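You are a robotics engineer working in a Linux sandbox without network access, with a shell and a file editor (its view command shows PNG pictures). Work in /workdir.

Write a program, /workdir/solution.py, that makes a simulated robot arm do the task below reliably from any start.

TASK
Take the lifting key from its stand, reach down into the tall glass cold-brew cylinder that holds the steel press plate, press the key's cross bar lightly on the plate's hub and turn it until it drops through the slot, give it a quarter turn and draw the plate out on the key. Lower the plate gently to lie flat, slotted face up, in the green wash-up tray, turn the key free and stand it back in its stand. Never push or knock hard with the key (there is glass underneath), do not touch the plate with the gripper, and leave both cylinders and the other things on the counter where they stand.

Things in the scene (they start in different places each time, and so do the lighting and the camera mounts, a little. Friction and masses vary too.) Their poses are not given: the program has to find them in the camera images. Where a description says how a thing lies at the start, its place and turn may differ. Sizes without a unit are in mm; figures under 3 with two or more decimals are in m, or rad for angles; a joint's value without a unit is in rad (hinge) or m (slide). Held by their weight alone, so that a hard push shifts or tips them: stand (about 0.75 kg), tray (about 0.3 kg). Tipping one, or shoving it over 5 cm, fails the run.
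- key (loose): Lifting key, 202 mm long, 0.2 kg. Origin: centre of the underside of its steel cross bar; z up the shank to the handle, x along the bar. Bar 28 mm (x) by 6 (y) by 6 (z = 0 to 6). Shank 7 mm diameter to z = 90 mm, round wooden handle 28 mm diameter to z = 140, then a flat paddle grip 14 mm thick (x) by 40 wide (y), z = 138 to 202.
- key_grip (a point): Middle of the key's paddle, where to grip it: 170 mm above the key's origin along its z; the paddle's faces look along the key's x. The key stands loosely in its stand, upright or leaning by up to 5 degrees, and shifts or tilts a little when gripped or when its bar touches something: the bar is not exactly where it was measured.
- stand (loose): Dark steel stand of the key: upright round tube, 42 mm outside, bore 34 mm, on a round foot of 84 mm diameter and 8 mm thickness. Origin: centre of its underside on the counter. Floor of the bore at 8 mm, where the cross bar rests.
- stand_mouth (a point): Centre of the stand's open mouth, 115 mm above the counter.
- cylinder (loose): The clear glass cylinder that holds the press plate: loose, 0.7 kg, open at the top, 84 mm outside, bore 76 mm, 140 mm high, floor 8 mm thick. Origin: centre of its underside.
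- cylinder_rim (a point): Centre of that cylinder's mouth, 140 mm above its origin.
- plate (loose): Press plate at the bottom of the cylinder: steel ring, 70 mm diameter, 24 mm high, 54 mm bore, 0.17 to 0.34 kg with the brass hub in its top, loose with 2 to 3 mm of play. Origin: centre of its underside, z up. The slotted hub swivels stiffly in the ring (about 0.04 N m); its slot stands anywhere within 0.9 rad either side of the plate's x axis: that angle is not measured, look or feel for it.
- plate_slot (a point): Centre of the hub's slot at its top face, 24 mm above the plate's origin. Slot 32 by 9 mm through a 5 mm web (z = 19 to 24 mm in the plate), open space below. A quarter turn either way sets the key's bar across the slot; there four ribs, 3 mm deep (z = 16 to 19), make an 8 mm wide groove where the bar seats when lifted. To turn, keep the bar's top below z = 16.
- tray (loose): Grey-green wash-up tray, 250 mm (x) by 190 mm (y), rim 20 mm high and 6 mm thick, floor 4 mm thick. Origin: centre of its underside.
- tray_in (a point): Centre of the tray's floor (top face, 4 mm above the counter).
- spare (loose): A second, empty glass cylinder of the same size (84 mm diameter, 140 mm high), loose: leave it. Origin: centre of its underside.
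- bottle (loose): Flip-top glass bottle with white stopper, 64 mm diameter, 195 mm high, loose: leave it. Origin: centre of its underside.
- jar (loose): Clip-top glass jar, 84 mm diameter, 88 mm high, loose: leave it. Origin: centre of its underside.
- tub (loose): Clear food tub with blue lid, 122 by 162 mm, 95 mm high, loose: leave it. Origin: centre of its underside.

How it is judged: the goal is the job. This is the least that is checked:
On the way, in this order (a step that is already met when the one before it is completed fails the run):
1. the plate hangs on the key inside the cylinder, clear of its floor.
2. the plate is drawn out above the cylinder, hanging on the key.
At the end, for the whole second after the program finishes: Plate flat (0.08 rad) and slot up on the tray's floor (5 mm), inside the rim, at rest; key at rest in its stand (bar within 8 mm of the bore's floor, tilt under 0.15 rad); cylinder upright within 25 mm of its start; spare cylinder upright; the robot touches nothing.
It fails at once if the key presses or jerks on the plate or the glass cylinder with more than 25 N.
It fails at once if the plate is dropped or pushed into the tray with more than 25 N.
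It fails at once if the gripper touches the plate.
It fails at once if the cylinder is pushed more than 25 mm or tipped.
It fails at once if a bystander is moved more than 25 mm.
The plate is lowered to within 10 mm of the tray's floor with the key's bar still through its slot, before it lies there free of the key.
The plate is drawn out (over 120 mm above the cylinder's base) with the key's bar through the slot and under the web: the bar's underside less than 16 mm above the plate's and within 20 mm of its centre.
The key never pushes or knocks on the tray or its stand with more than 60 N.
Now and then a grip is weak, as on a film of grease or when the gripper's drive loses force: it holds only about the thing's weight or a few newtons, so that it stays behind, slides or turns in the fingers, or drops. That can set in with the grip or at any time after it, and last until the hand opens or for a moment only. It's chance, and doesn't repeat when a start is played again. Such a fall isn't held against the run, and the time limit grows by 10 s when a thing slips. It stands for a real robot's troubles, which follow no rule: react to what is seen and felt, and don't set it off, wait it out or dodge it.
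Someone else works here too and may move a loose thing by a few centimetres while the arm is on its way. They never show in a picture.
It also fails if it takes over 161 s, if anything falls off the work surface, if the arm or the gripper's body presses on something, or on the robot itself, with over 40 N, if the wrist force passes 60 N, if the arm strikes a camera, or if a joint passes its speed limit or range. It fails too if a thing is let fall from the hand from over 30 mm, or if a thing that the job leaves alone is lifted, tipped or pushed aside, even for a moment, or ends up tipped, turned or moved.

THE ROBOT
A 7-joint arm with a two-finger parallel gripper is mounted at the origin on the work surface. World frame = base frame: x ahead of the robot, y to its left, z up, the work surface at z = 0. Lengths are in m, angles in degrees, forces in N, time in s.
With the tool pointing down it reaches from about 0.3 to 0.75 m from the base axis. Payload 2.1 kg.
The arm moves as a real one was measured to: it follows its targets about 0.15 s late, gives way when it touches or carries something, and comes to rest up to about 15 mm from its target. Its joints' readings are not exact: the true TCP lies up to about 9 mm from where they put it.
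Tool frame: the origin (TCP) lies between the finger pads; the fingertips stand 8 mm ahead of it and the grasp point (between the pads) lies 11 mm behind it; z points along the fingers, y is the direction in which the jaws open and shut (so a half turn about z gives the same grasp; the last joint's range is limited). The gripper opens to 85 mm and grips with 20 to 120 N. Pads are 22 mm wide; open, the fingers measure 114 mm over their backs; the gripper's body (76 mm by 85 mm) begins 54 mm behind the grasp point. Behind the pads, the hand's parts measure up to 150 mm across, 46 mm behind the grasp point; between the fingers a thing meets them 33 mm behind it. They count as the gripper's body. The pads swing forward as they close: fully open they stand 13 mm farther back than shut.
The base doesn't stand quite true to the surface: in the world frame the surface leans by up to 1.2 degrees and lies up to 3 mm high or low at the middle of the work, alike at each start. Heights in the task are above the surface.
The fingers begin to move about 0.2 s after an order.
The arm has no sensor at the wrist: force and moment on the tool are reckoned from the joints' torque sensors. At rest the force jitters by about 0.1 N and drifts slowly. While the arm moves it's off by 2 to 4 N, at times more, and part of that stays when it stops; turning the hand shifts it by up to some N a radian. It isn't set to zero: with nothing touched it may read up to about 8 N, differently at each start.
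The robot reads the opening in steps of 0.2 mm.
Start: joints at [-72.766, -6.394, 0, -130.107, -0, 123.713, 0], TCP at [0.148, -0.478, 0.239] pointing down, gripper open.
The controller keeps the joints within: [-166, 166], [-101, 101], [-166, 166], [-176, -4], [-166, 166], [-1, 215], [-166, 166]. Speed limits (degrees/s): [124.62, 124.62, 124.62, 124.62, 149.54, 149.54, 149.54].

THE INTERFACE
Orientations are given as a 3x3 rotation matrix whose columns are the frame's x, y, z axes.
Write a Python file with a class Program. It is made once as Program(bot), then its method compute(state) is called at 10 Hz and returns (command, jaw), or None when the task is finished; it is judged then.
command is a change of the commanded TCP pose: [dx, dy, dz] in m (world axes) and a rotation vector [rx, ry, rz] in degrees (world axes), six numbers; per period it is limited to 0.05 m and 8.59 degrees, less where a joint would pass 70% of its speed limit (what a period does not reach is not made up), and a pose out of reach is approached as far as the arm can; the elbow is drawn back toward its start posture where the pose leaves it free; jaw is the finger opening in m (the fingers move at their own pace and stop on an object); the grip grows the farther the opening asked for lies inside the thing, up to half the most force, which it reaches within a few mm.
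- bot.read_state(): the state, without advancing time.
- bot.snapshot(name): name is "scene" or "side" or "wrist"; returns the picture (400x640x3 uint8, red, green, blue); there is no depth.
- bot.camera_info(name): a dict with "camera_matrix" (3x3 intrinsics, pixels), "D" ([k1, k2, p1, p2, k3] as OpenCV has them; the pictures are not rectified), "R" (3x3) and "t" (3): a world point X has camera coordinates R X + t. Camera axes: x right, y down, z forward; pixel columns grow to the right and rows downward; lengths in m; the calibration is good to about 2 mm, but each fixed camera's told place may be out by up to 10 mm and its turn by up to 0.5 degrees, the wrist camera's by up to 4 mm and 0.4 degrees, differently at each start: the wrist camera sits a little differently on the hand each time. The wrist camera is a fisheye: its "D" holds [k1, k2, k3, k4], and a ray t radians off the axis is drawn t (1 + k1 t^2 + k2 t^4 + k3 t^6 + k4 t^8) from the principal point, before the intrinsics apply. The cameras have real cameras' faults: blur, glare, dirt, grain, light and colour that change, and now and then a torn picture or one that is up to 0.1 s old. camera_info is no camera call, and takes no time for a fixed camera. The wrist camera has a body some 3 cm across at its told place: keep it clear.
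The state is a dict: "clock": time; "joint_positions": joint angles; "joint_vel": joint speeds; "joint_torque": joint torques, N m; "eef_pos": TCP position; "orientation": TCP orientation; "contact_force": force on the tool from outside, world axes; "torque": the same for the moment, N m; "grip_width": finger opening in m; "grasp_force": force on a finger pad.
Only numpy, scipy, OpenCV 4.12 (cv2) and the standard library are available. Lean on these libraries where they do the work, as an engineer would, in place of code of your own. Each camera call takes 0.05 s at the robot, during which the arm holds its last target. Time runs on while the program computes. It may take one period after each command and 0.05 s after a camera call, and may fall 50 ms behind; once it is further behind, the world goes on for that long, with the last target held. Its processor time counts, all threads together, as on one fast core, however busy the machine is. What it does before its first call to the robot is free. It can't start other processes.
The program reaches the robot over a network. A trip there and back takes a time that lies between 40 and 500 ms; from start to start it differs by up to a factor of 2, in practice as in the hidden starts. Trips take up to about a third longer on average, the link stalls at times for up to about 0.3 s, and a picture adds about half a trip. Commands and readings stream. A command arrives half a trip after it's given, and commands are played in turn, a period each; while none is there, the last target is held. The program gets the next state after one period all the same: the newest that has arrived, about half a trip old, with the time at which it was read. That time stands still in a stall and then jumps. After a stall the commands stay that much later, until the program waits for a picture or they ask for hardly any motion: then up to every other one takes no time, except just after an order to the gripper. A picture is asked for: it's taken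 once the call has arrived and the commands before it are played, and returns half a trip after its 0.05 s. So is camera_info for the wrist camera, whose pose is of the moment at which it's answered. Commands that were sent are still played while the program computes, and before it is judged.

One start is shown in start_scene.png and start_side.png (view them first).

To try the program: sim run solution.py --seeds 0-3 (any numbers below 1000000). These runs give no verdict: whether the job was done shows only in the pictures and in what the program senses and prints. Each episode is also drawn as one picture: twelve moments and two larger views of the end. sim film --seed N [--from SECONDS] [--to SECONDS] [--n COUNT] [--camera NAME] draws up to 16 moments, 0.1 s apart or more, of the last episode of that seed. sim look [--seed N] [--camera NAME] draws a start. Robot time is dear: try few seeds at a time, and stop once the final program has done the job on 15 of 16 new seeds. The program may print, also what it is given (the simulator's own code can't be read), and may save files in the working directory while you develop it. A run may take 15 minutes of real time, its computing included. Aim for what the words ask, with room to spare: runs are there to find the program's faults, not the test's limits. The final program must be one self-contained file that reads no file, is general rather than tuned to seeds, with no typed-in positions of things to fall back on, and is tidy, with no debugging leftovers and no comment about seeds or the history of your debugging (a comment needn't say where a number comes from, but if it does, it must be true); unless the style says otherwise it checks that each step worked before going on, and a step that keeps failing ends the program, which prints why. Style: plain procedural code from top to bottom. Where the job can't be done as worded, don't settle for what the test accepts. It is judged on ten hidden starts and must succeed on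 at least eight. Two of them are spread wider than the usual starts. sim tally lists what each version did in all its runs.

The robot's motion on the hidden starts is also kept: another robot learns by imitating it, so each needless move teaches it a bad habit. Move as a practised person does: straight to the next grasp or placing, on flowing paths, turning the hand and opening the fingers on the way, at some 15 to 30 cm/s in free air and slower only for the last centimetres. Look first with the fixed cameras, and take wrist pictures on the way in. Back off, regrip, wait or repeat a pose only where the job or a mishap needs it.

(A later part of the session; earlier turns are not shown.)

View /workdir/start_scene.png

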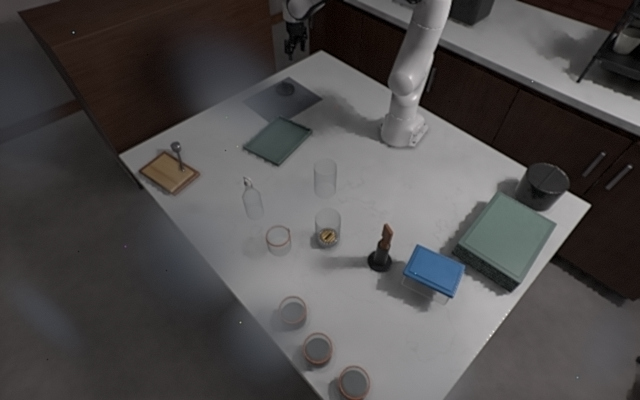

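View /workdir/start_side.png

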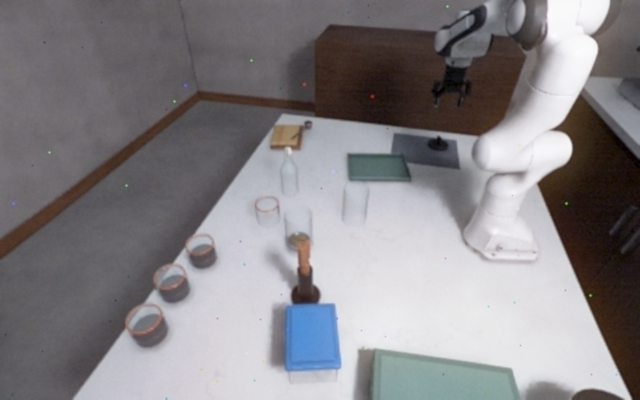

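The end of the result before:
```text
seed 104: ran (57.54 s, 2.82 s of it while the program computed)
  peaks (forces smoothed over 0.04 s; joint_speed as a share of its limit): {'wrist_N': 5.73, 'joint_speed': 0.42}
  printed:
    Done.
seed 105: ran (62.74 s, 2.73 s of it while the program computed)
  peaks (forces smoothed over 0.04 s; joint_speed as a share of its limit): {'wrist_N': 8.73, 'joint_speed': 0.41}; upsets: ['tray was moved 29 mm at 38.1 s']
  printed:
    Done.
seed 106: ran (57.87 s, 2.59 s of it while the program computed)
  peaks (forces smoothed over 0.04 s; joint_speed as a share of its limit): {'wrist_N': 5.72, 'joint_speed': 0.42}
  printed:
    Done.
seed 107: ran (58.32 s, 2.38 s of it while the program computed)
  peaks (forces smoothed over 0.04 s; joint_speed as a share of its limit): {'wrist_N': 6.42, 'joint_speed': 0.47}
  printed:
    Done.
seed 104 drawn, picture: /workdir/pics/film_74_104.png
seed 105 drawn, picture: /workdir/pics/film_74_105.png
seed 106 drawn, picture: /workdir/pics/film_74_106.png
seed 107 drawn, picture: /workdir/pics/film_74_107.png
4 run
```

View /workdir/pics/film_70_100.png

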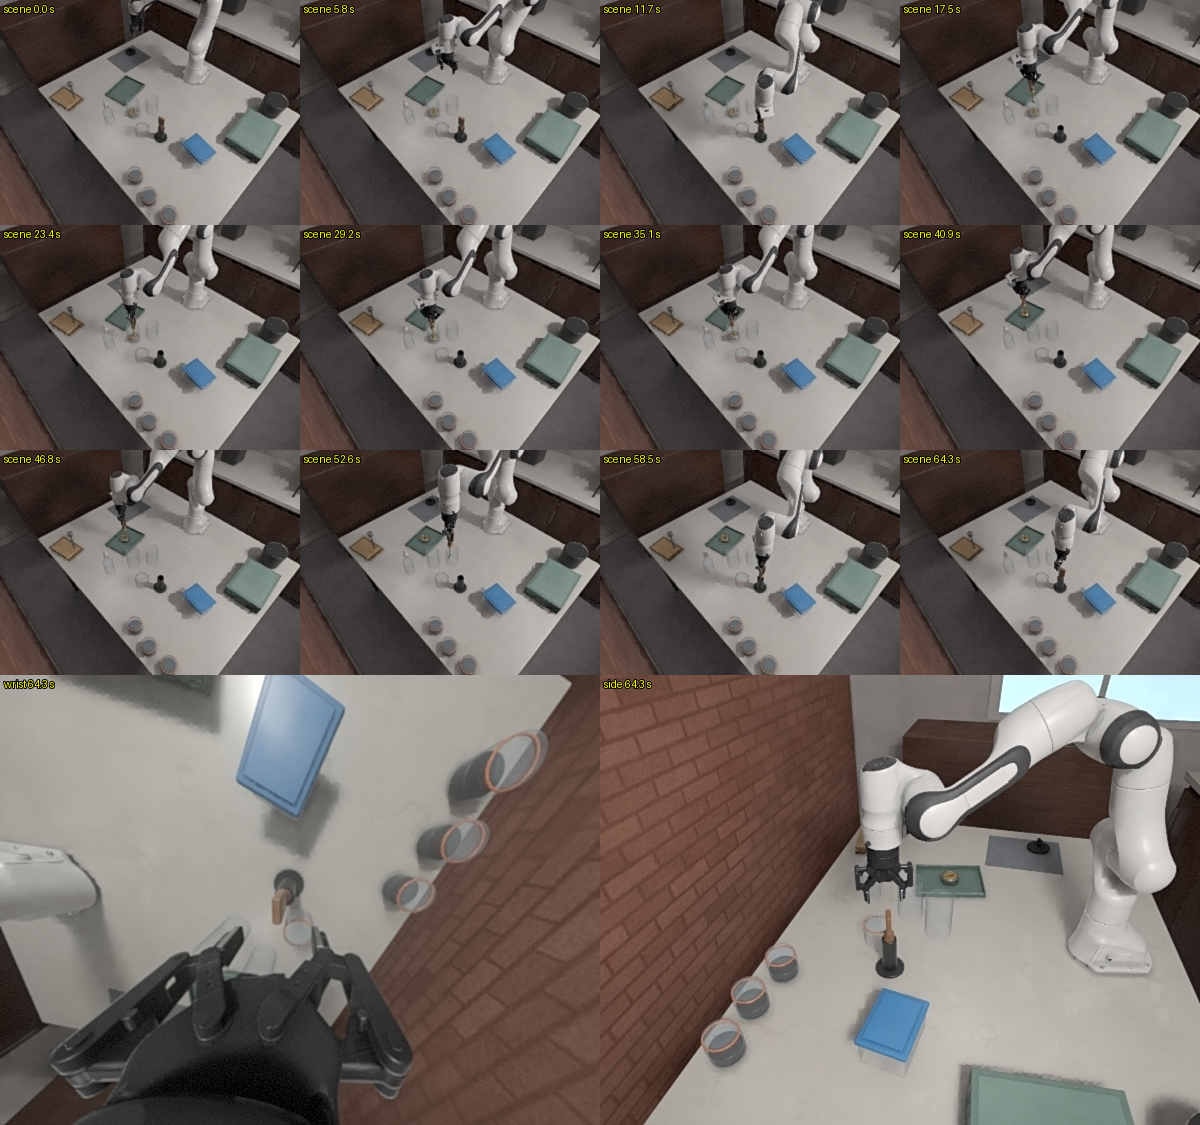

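```bash
cd /workdir && sim run solution.py --seeds 108-111 | tee -a dev/final.log
```

```text
seed 108: ran (72.43 s, 3.4 s of it while the program computed)
  peaks (forces smoothed over 0.04 s; joint_speed as a share of its limit): {'wrist_N': 6.57, 'joint_speed': 0.41}; upsets: ['tray was moved 27 mm at 45.6 s']
  printed:
    At 12.8 s: the key has left the fingers.
    Done.
seed 109: ran (64.37 s, 3.67 s of it while the program computed)
  peaks (forces smoothed over 0.04 s; joint_speed as a share of its limit): {'wrist_N': 8.1, 'joint_speed': 0.41}
  printed:
    Done.
seed 110: ran (68.35 s, 3.47 s of it while the program computed)
  peaks (forces smoothed over 0.04 s; joint_speed as a share of its limit): {'wrist_N': 9.21, 'joint_speed': 0.42}
  printed:
    Done.
seed 111: ran (59.53 s, 2.26 s of it while the program computed)
  peaks (forces smoothed over 0.04 s; joint_speed as a share of its limit): {'wrist_N': 5.9, 'joint_speed': 0.48}
  printed:
    Done.
seed 108 drawn, picture: /workdir/pics/film_78_108.png
seed 109 drawn, picture: /workdir/pics/film_78_109.png
seed 110 drawn, picture: /workdir/pics/film_78_110.png
seed 111 drawn, picture: /workdir/pics/film_78_111.png
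4 run
```

```bash
cd /workdir && sim run solution.py --seeds 112-115 | tee -a dev/final.log; sim tally | tail -5
```

```text
seed 112: ran (61.51 s, 2.88 s of it while the program computed)
  peaks (forces smoothed over 0.04 s; joint_speed as a share of its limit): {'wrist_N': 5.91, 'joint_speed': 0.41}
  printed:
    Done.
seed 113: ran (62.68 s, 3.3 s of it while the program computed)
  peaks (forces smoothed over 0.04 s; joint_speed as a share of its limit): {'wrist_N': 6.69, 'joint_speed': 0.42}
  printed:
    Done.
seed 114: ran (77.13 s, 3.54 s of it while the program computed)
  peaks (forces smoothed over 0.04 s; joint_speed as a share of its limit): {'wrist_N': 9.56, 'joint_speed': 0.41}
  printed:
    Done.
seed 115: ran (56.49 s, 2.97 s of it while the program computed)
  peaks (forces smoothed over 0.04 s; joint_speed as a share of its limit): {'wrist_N': 9.04, 'joint_speed': 0.46}
  printed:
    Done.
seed 112 drawn, picture: /workdir/pics/film_82_112.png
seed 113 drawn, picture: /workdir/pics/film_82_113.png
seed 114 drawn, picture: /workdir/pics/film_82_114.png
seed 115 drawn, picture: /workdir/pics/film_82_115.png
4 run
version 14, dev/traced.py: 4 runs, on seeds 18-21; peak wrist force 0 N, highest fall 0 mm, largest shift of a thing to be left alone 0 mm
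version 15, dev/traced.py: 4 runs, on seeds 18-21; peak wrist force 10 N, highest fall 5 mm, largest shift of a thing to be left alone 3 mm
version 16, dev/traced.py: 4 runs, on seeds 14,18,22-23; peak wrist force 11 N, highest fall 4 mm, largest shift of a thing to be left alone 0 mm
version 17, solution.py: 4 runs, on seeds 100-103; peak wrist force 10 N, highest fall 4 mm, largest shift of a thing to be left alone 0 mm
version 18, solution.py as it stands: 12 runs, on seeds 104-115; peak wrist force 10 N, highest fall 5 mm, largest shift of a thing to be left alone 5 mm
```

```bash
cd /workdir && python3 - <<'EOF'
import cv2,glob,numpy as np
for k,r in enumerate([range(100,108),range(108,116)]):
    L=[]
    for s in r:
        im=cv2.imread(sorted(glob.glob(f'pics/film_*_{s}.png'))[-1])
        t=np.hstack([im[675:,600:],cv2.resize(im[450:675,900:][30:190,70:230],(450,450),interpolation=cv2.INTER_CUBIC)])
        cv2.putText(t,str(s),(500,30),0,1,(0,0,255),2);L.append(t)
    cv2.imwrite(f'pics/end{k}.png',np.vstack([np.hstack(L[i:i+2]) for i in range(0,8,2)]))
EOF
```

View /workdir/pics/end0.png

View /workdir/pics/end1.png

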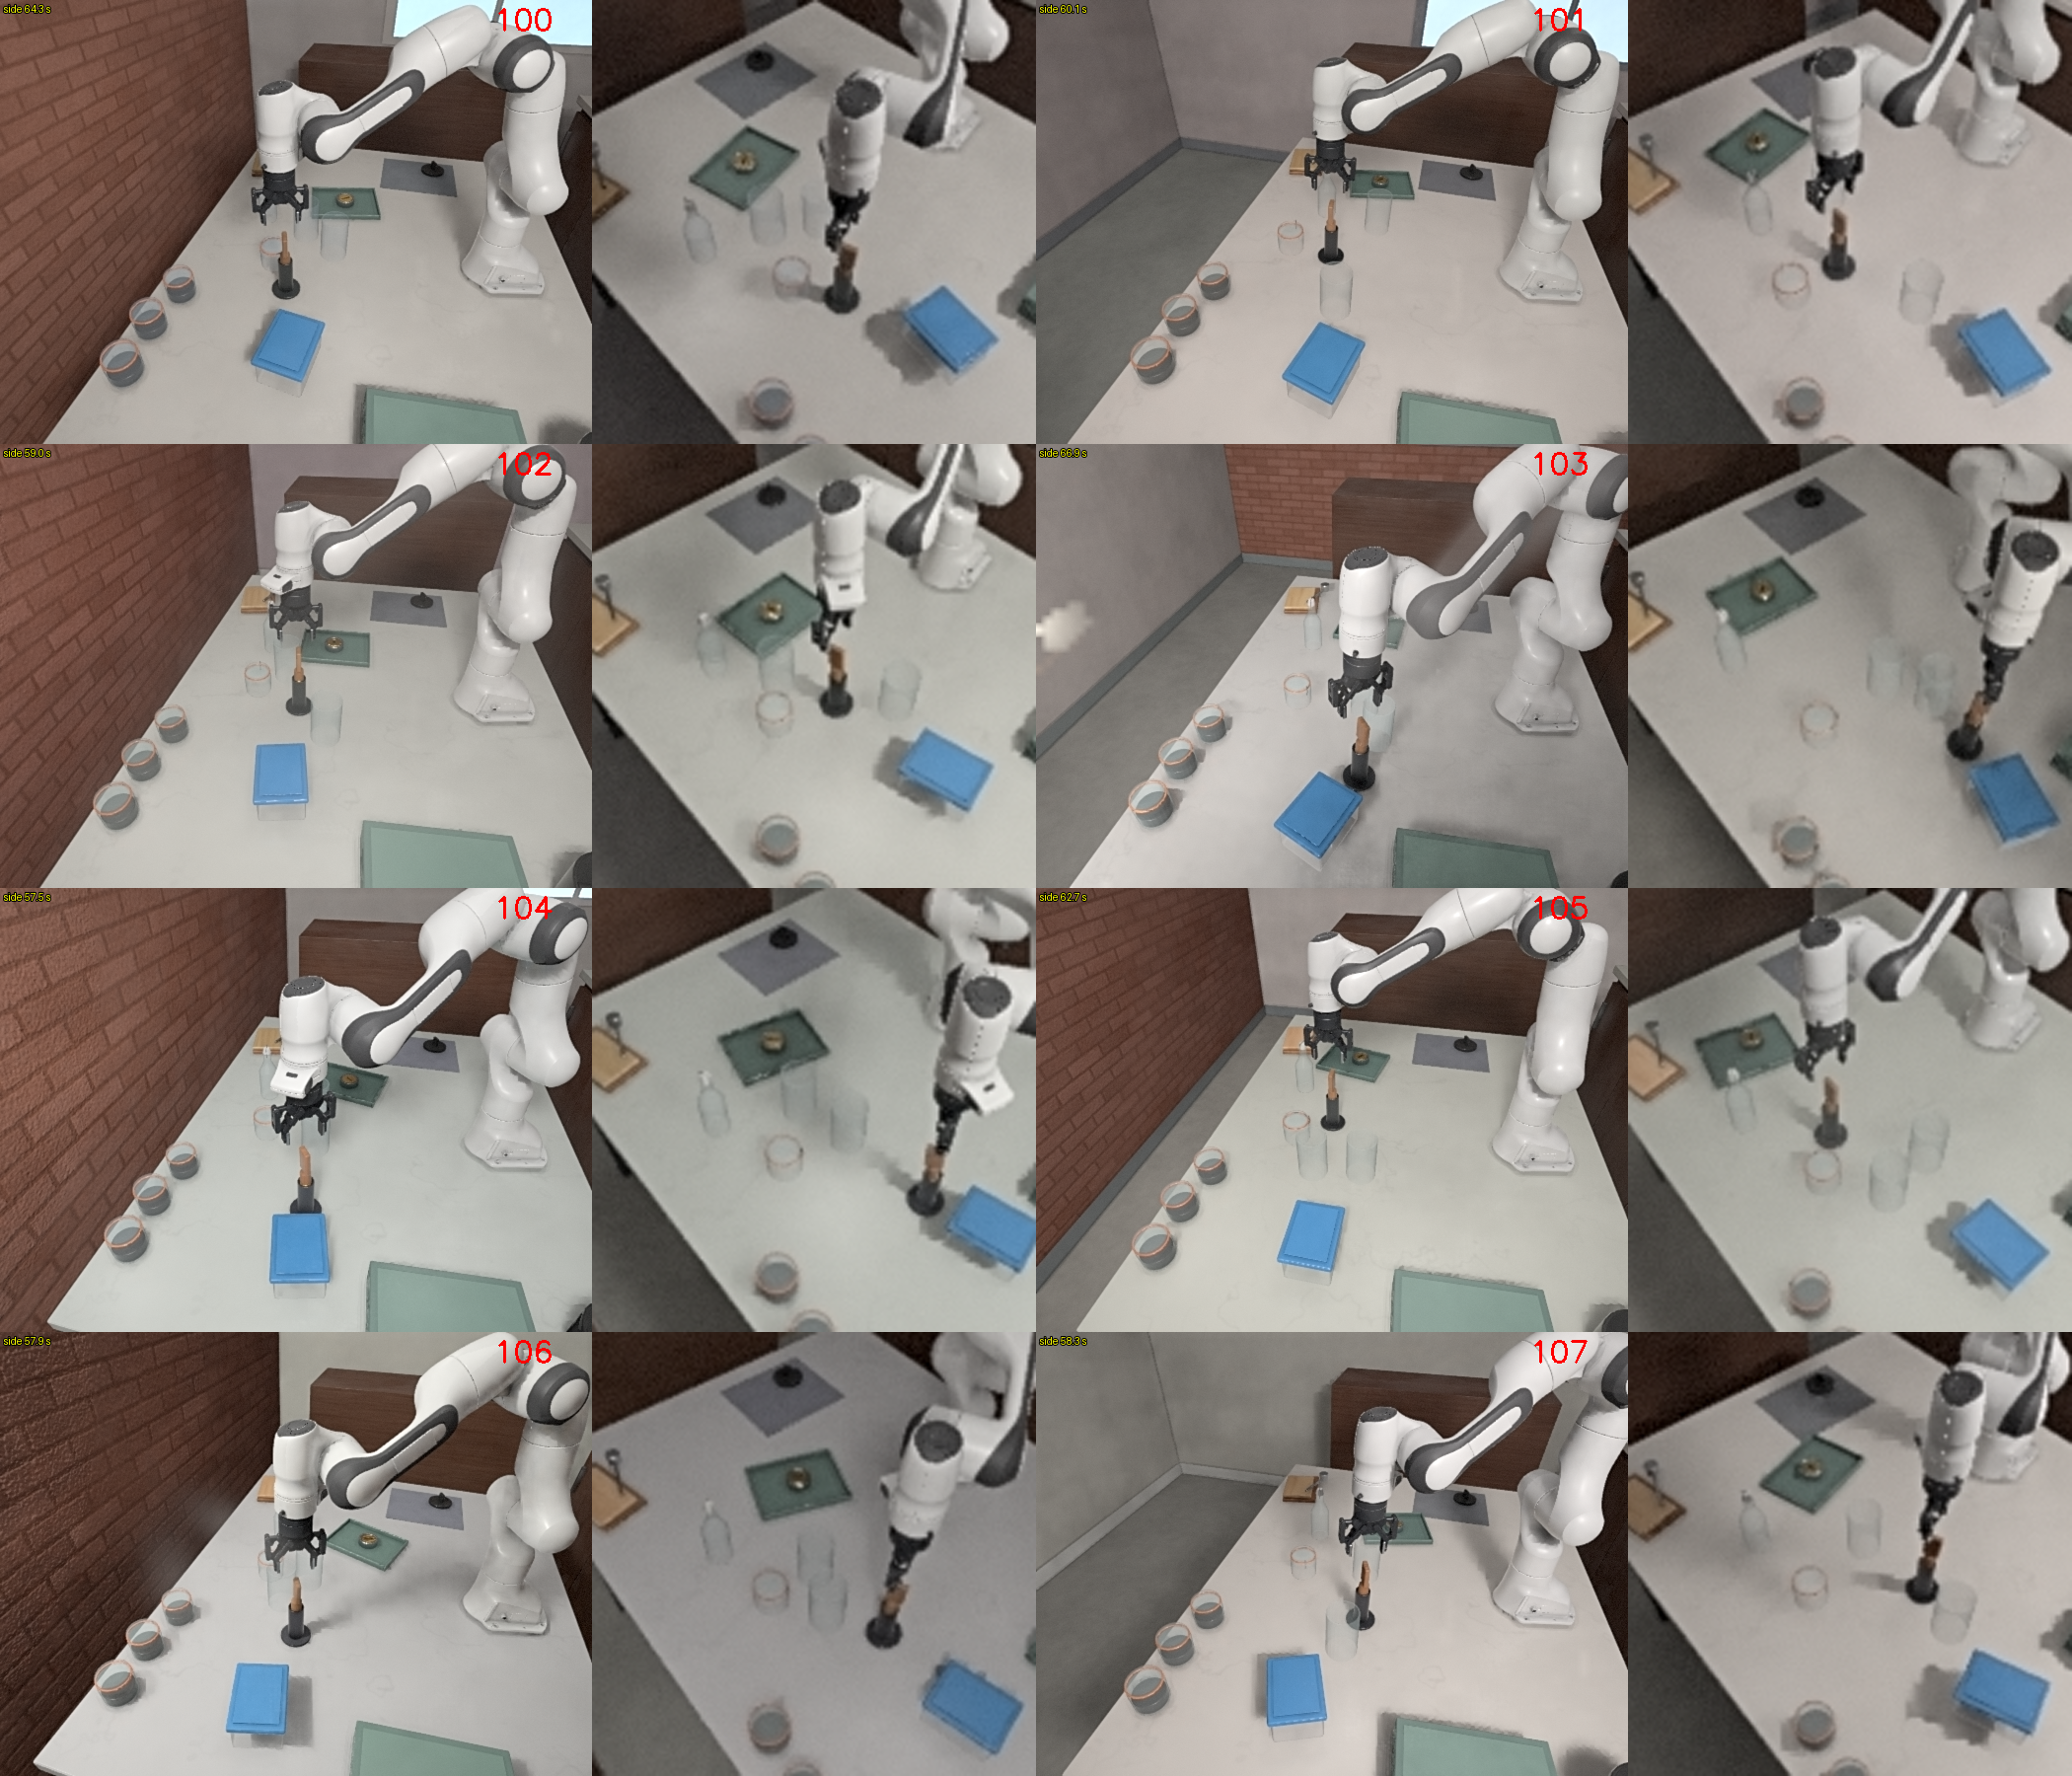

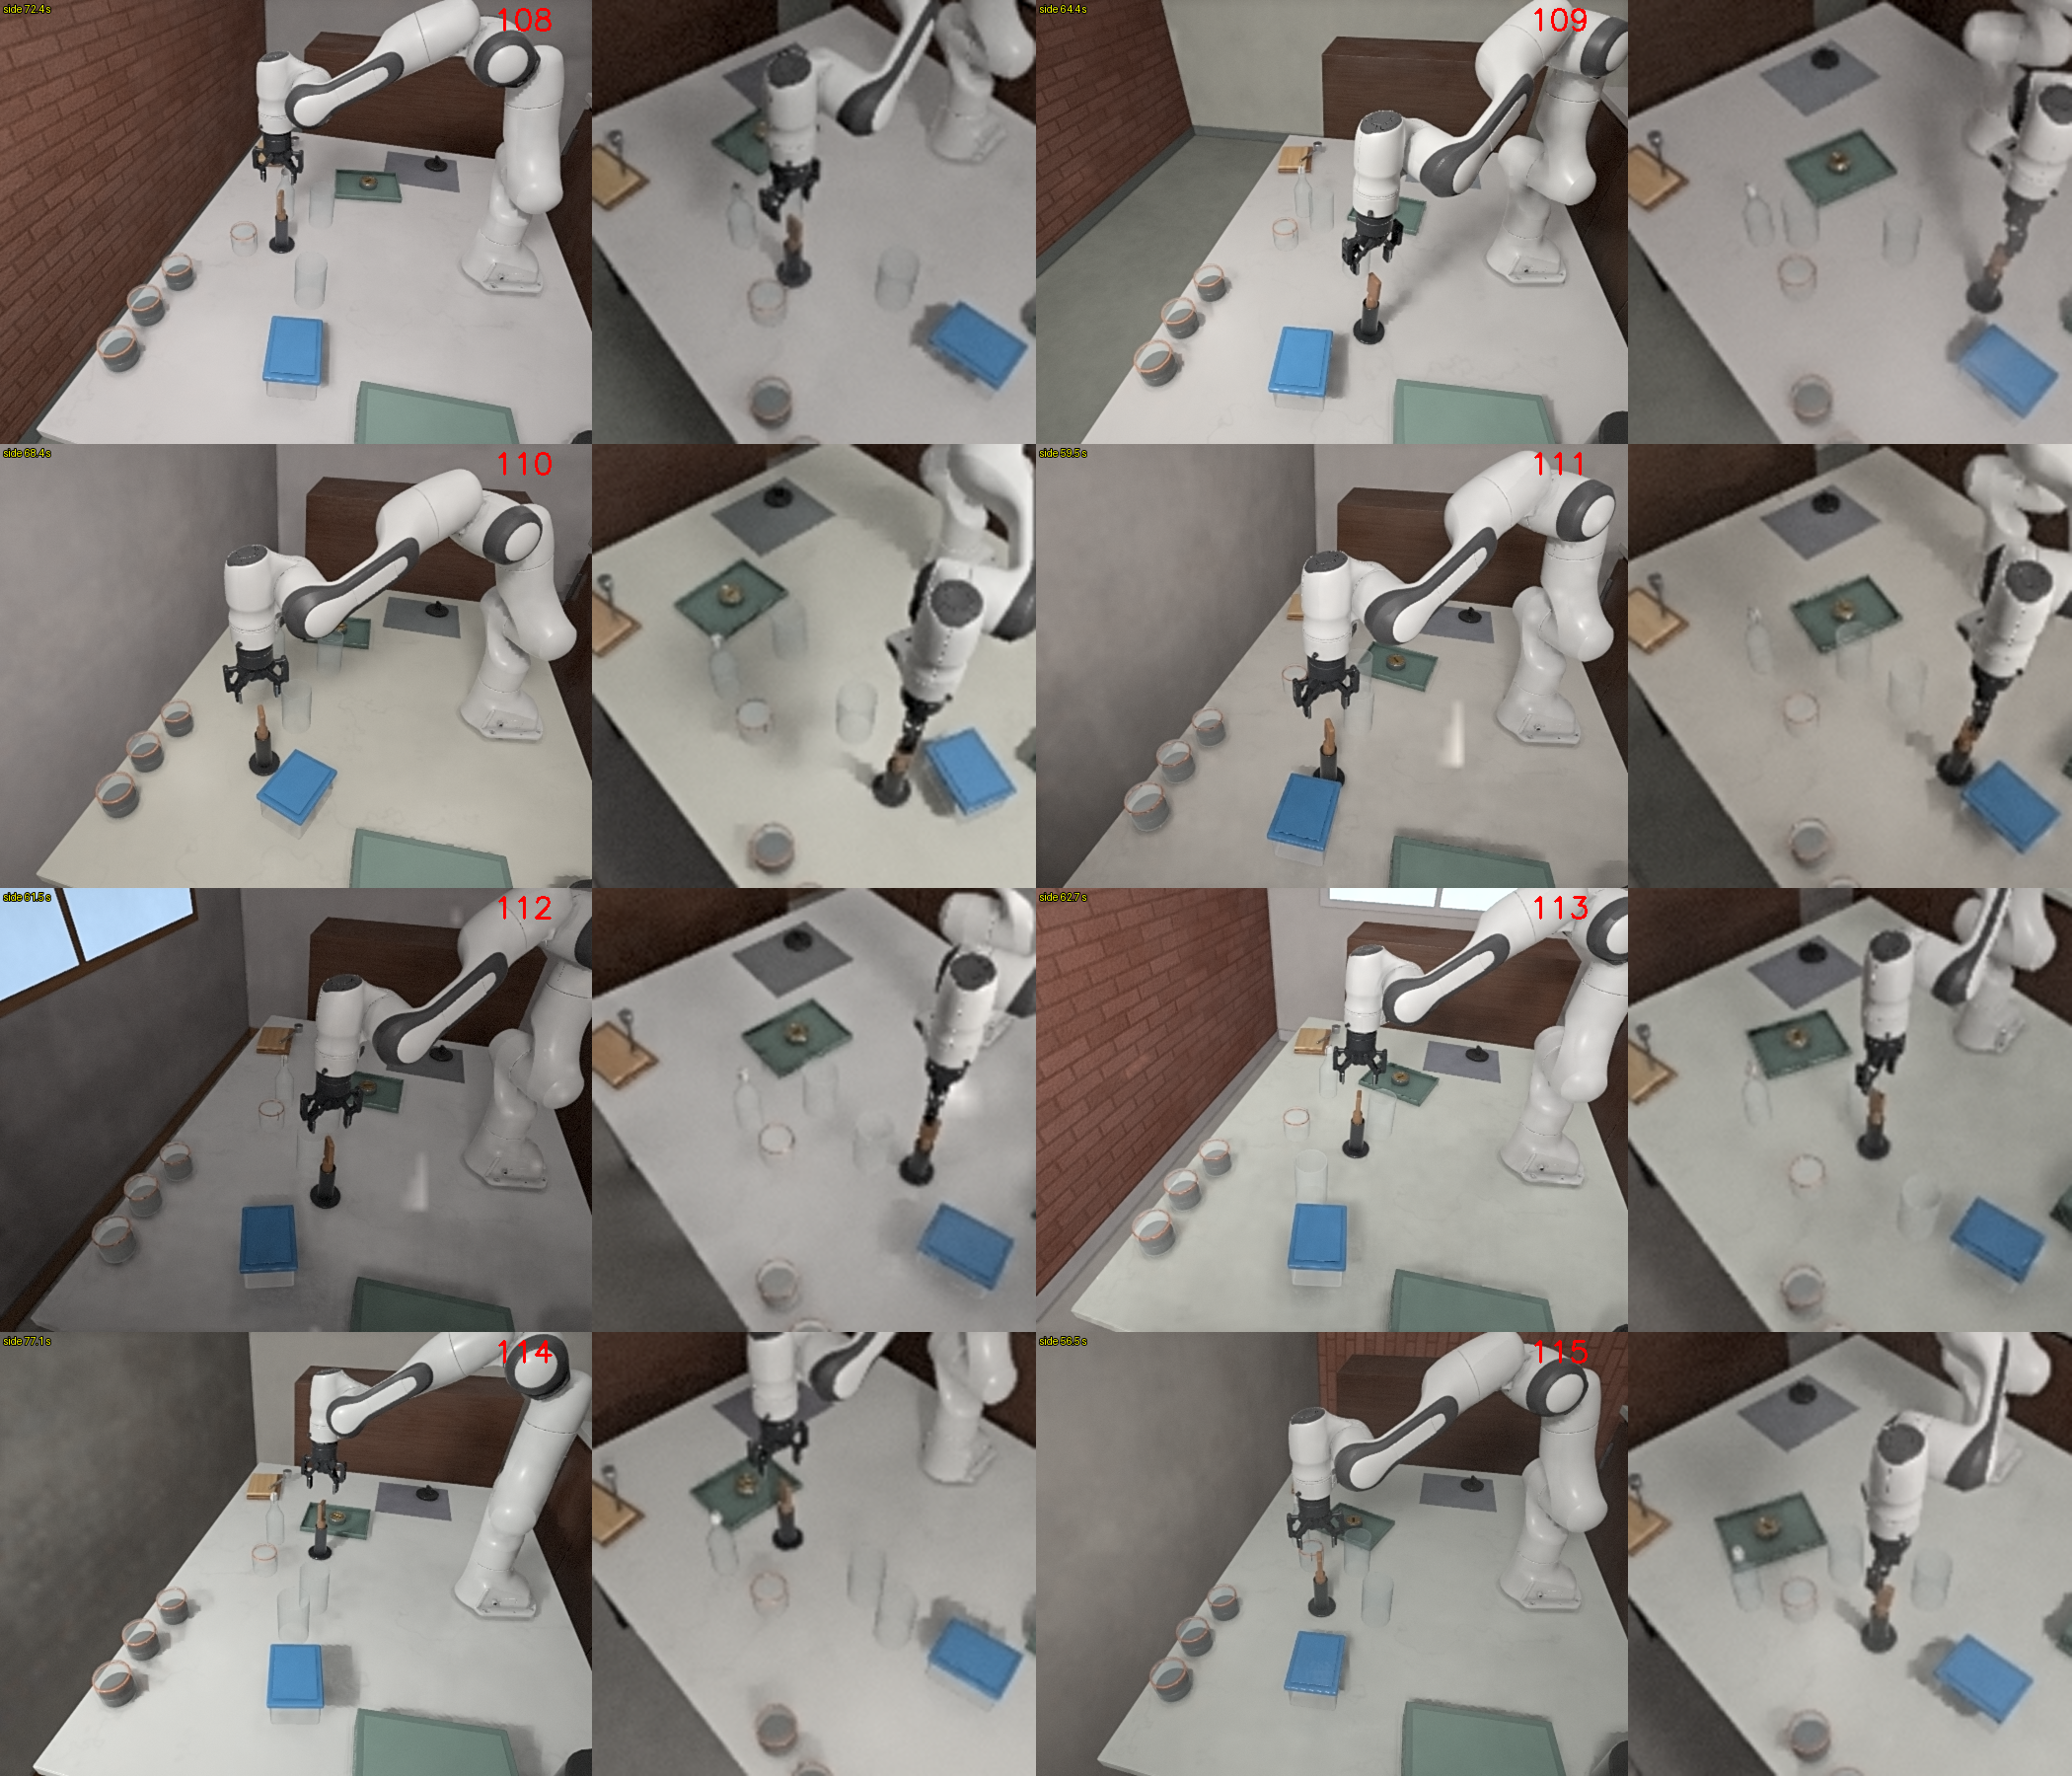

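```bash
cd /workdir && sim film --seed 114 --from 22 --to 67 --n 16 --camera wrist; wc -l solution.py; grep -nE "open\(|seed|pickle|^import|^from" solution.py
```

```text
picture: /workdir/pics/part_7_114.png
1205 solution.py
7:from contextlib import suppress
8:from types import SimpleNamespace
10:import cv2
11:import numpy as np
12:from scipy.optimize import least_squares
13:from scipy.spatial.transform import Rotation as Rot
```

View /workdir/pics/part_7_114.png

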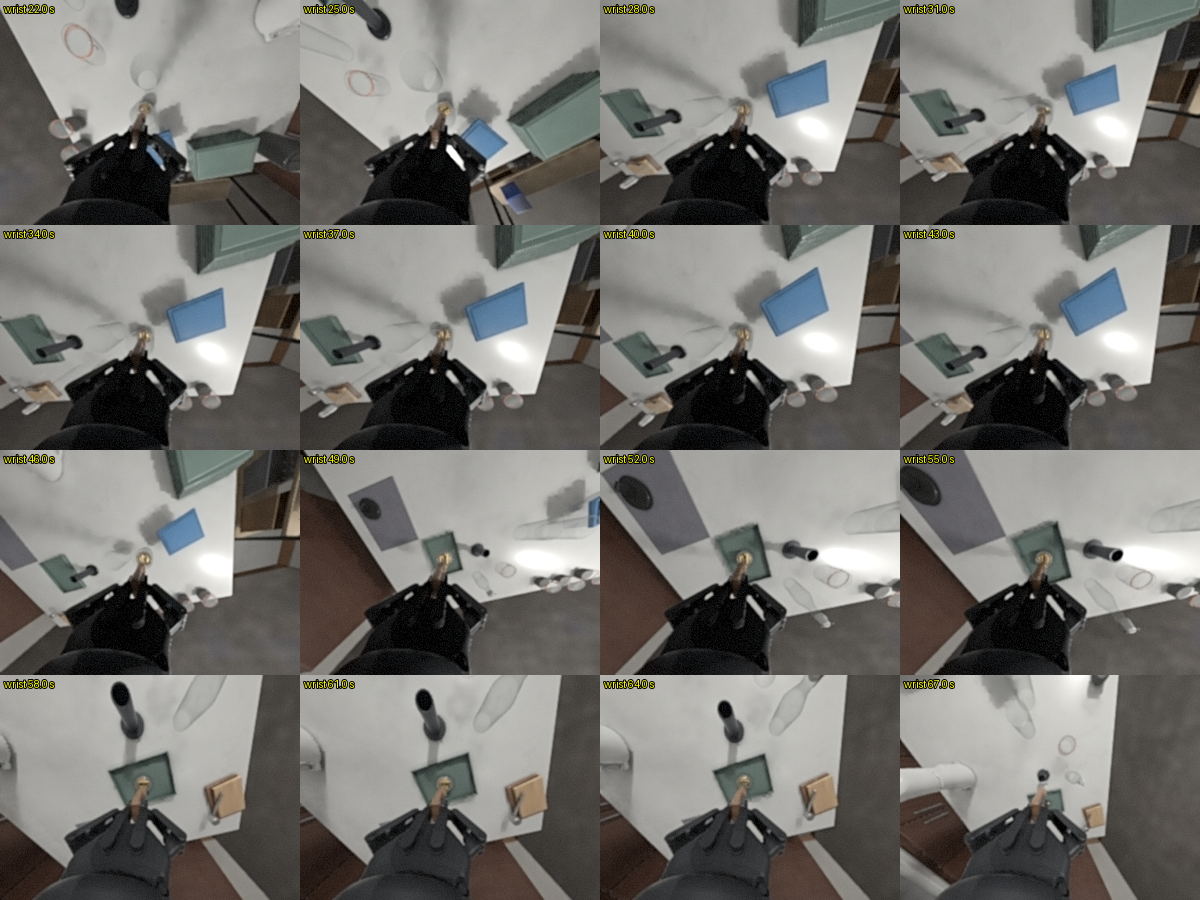

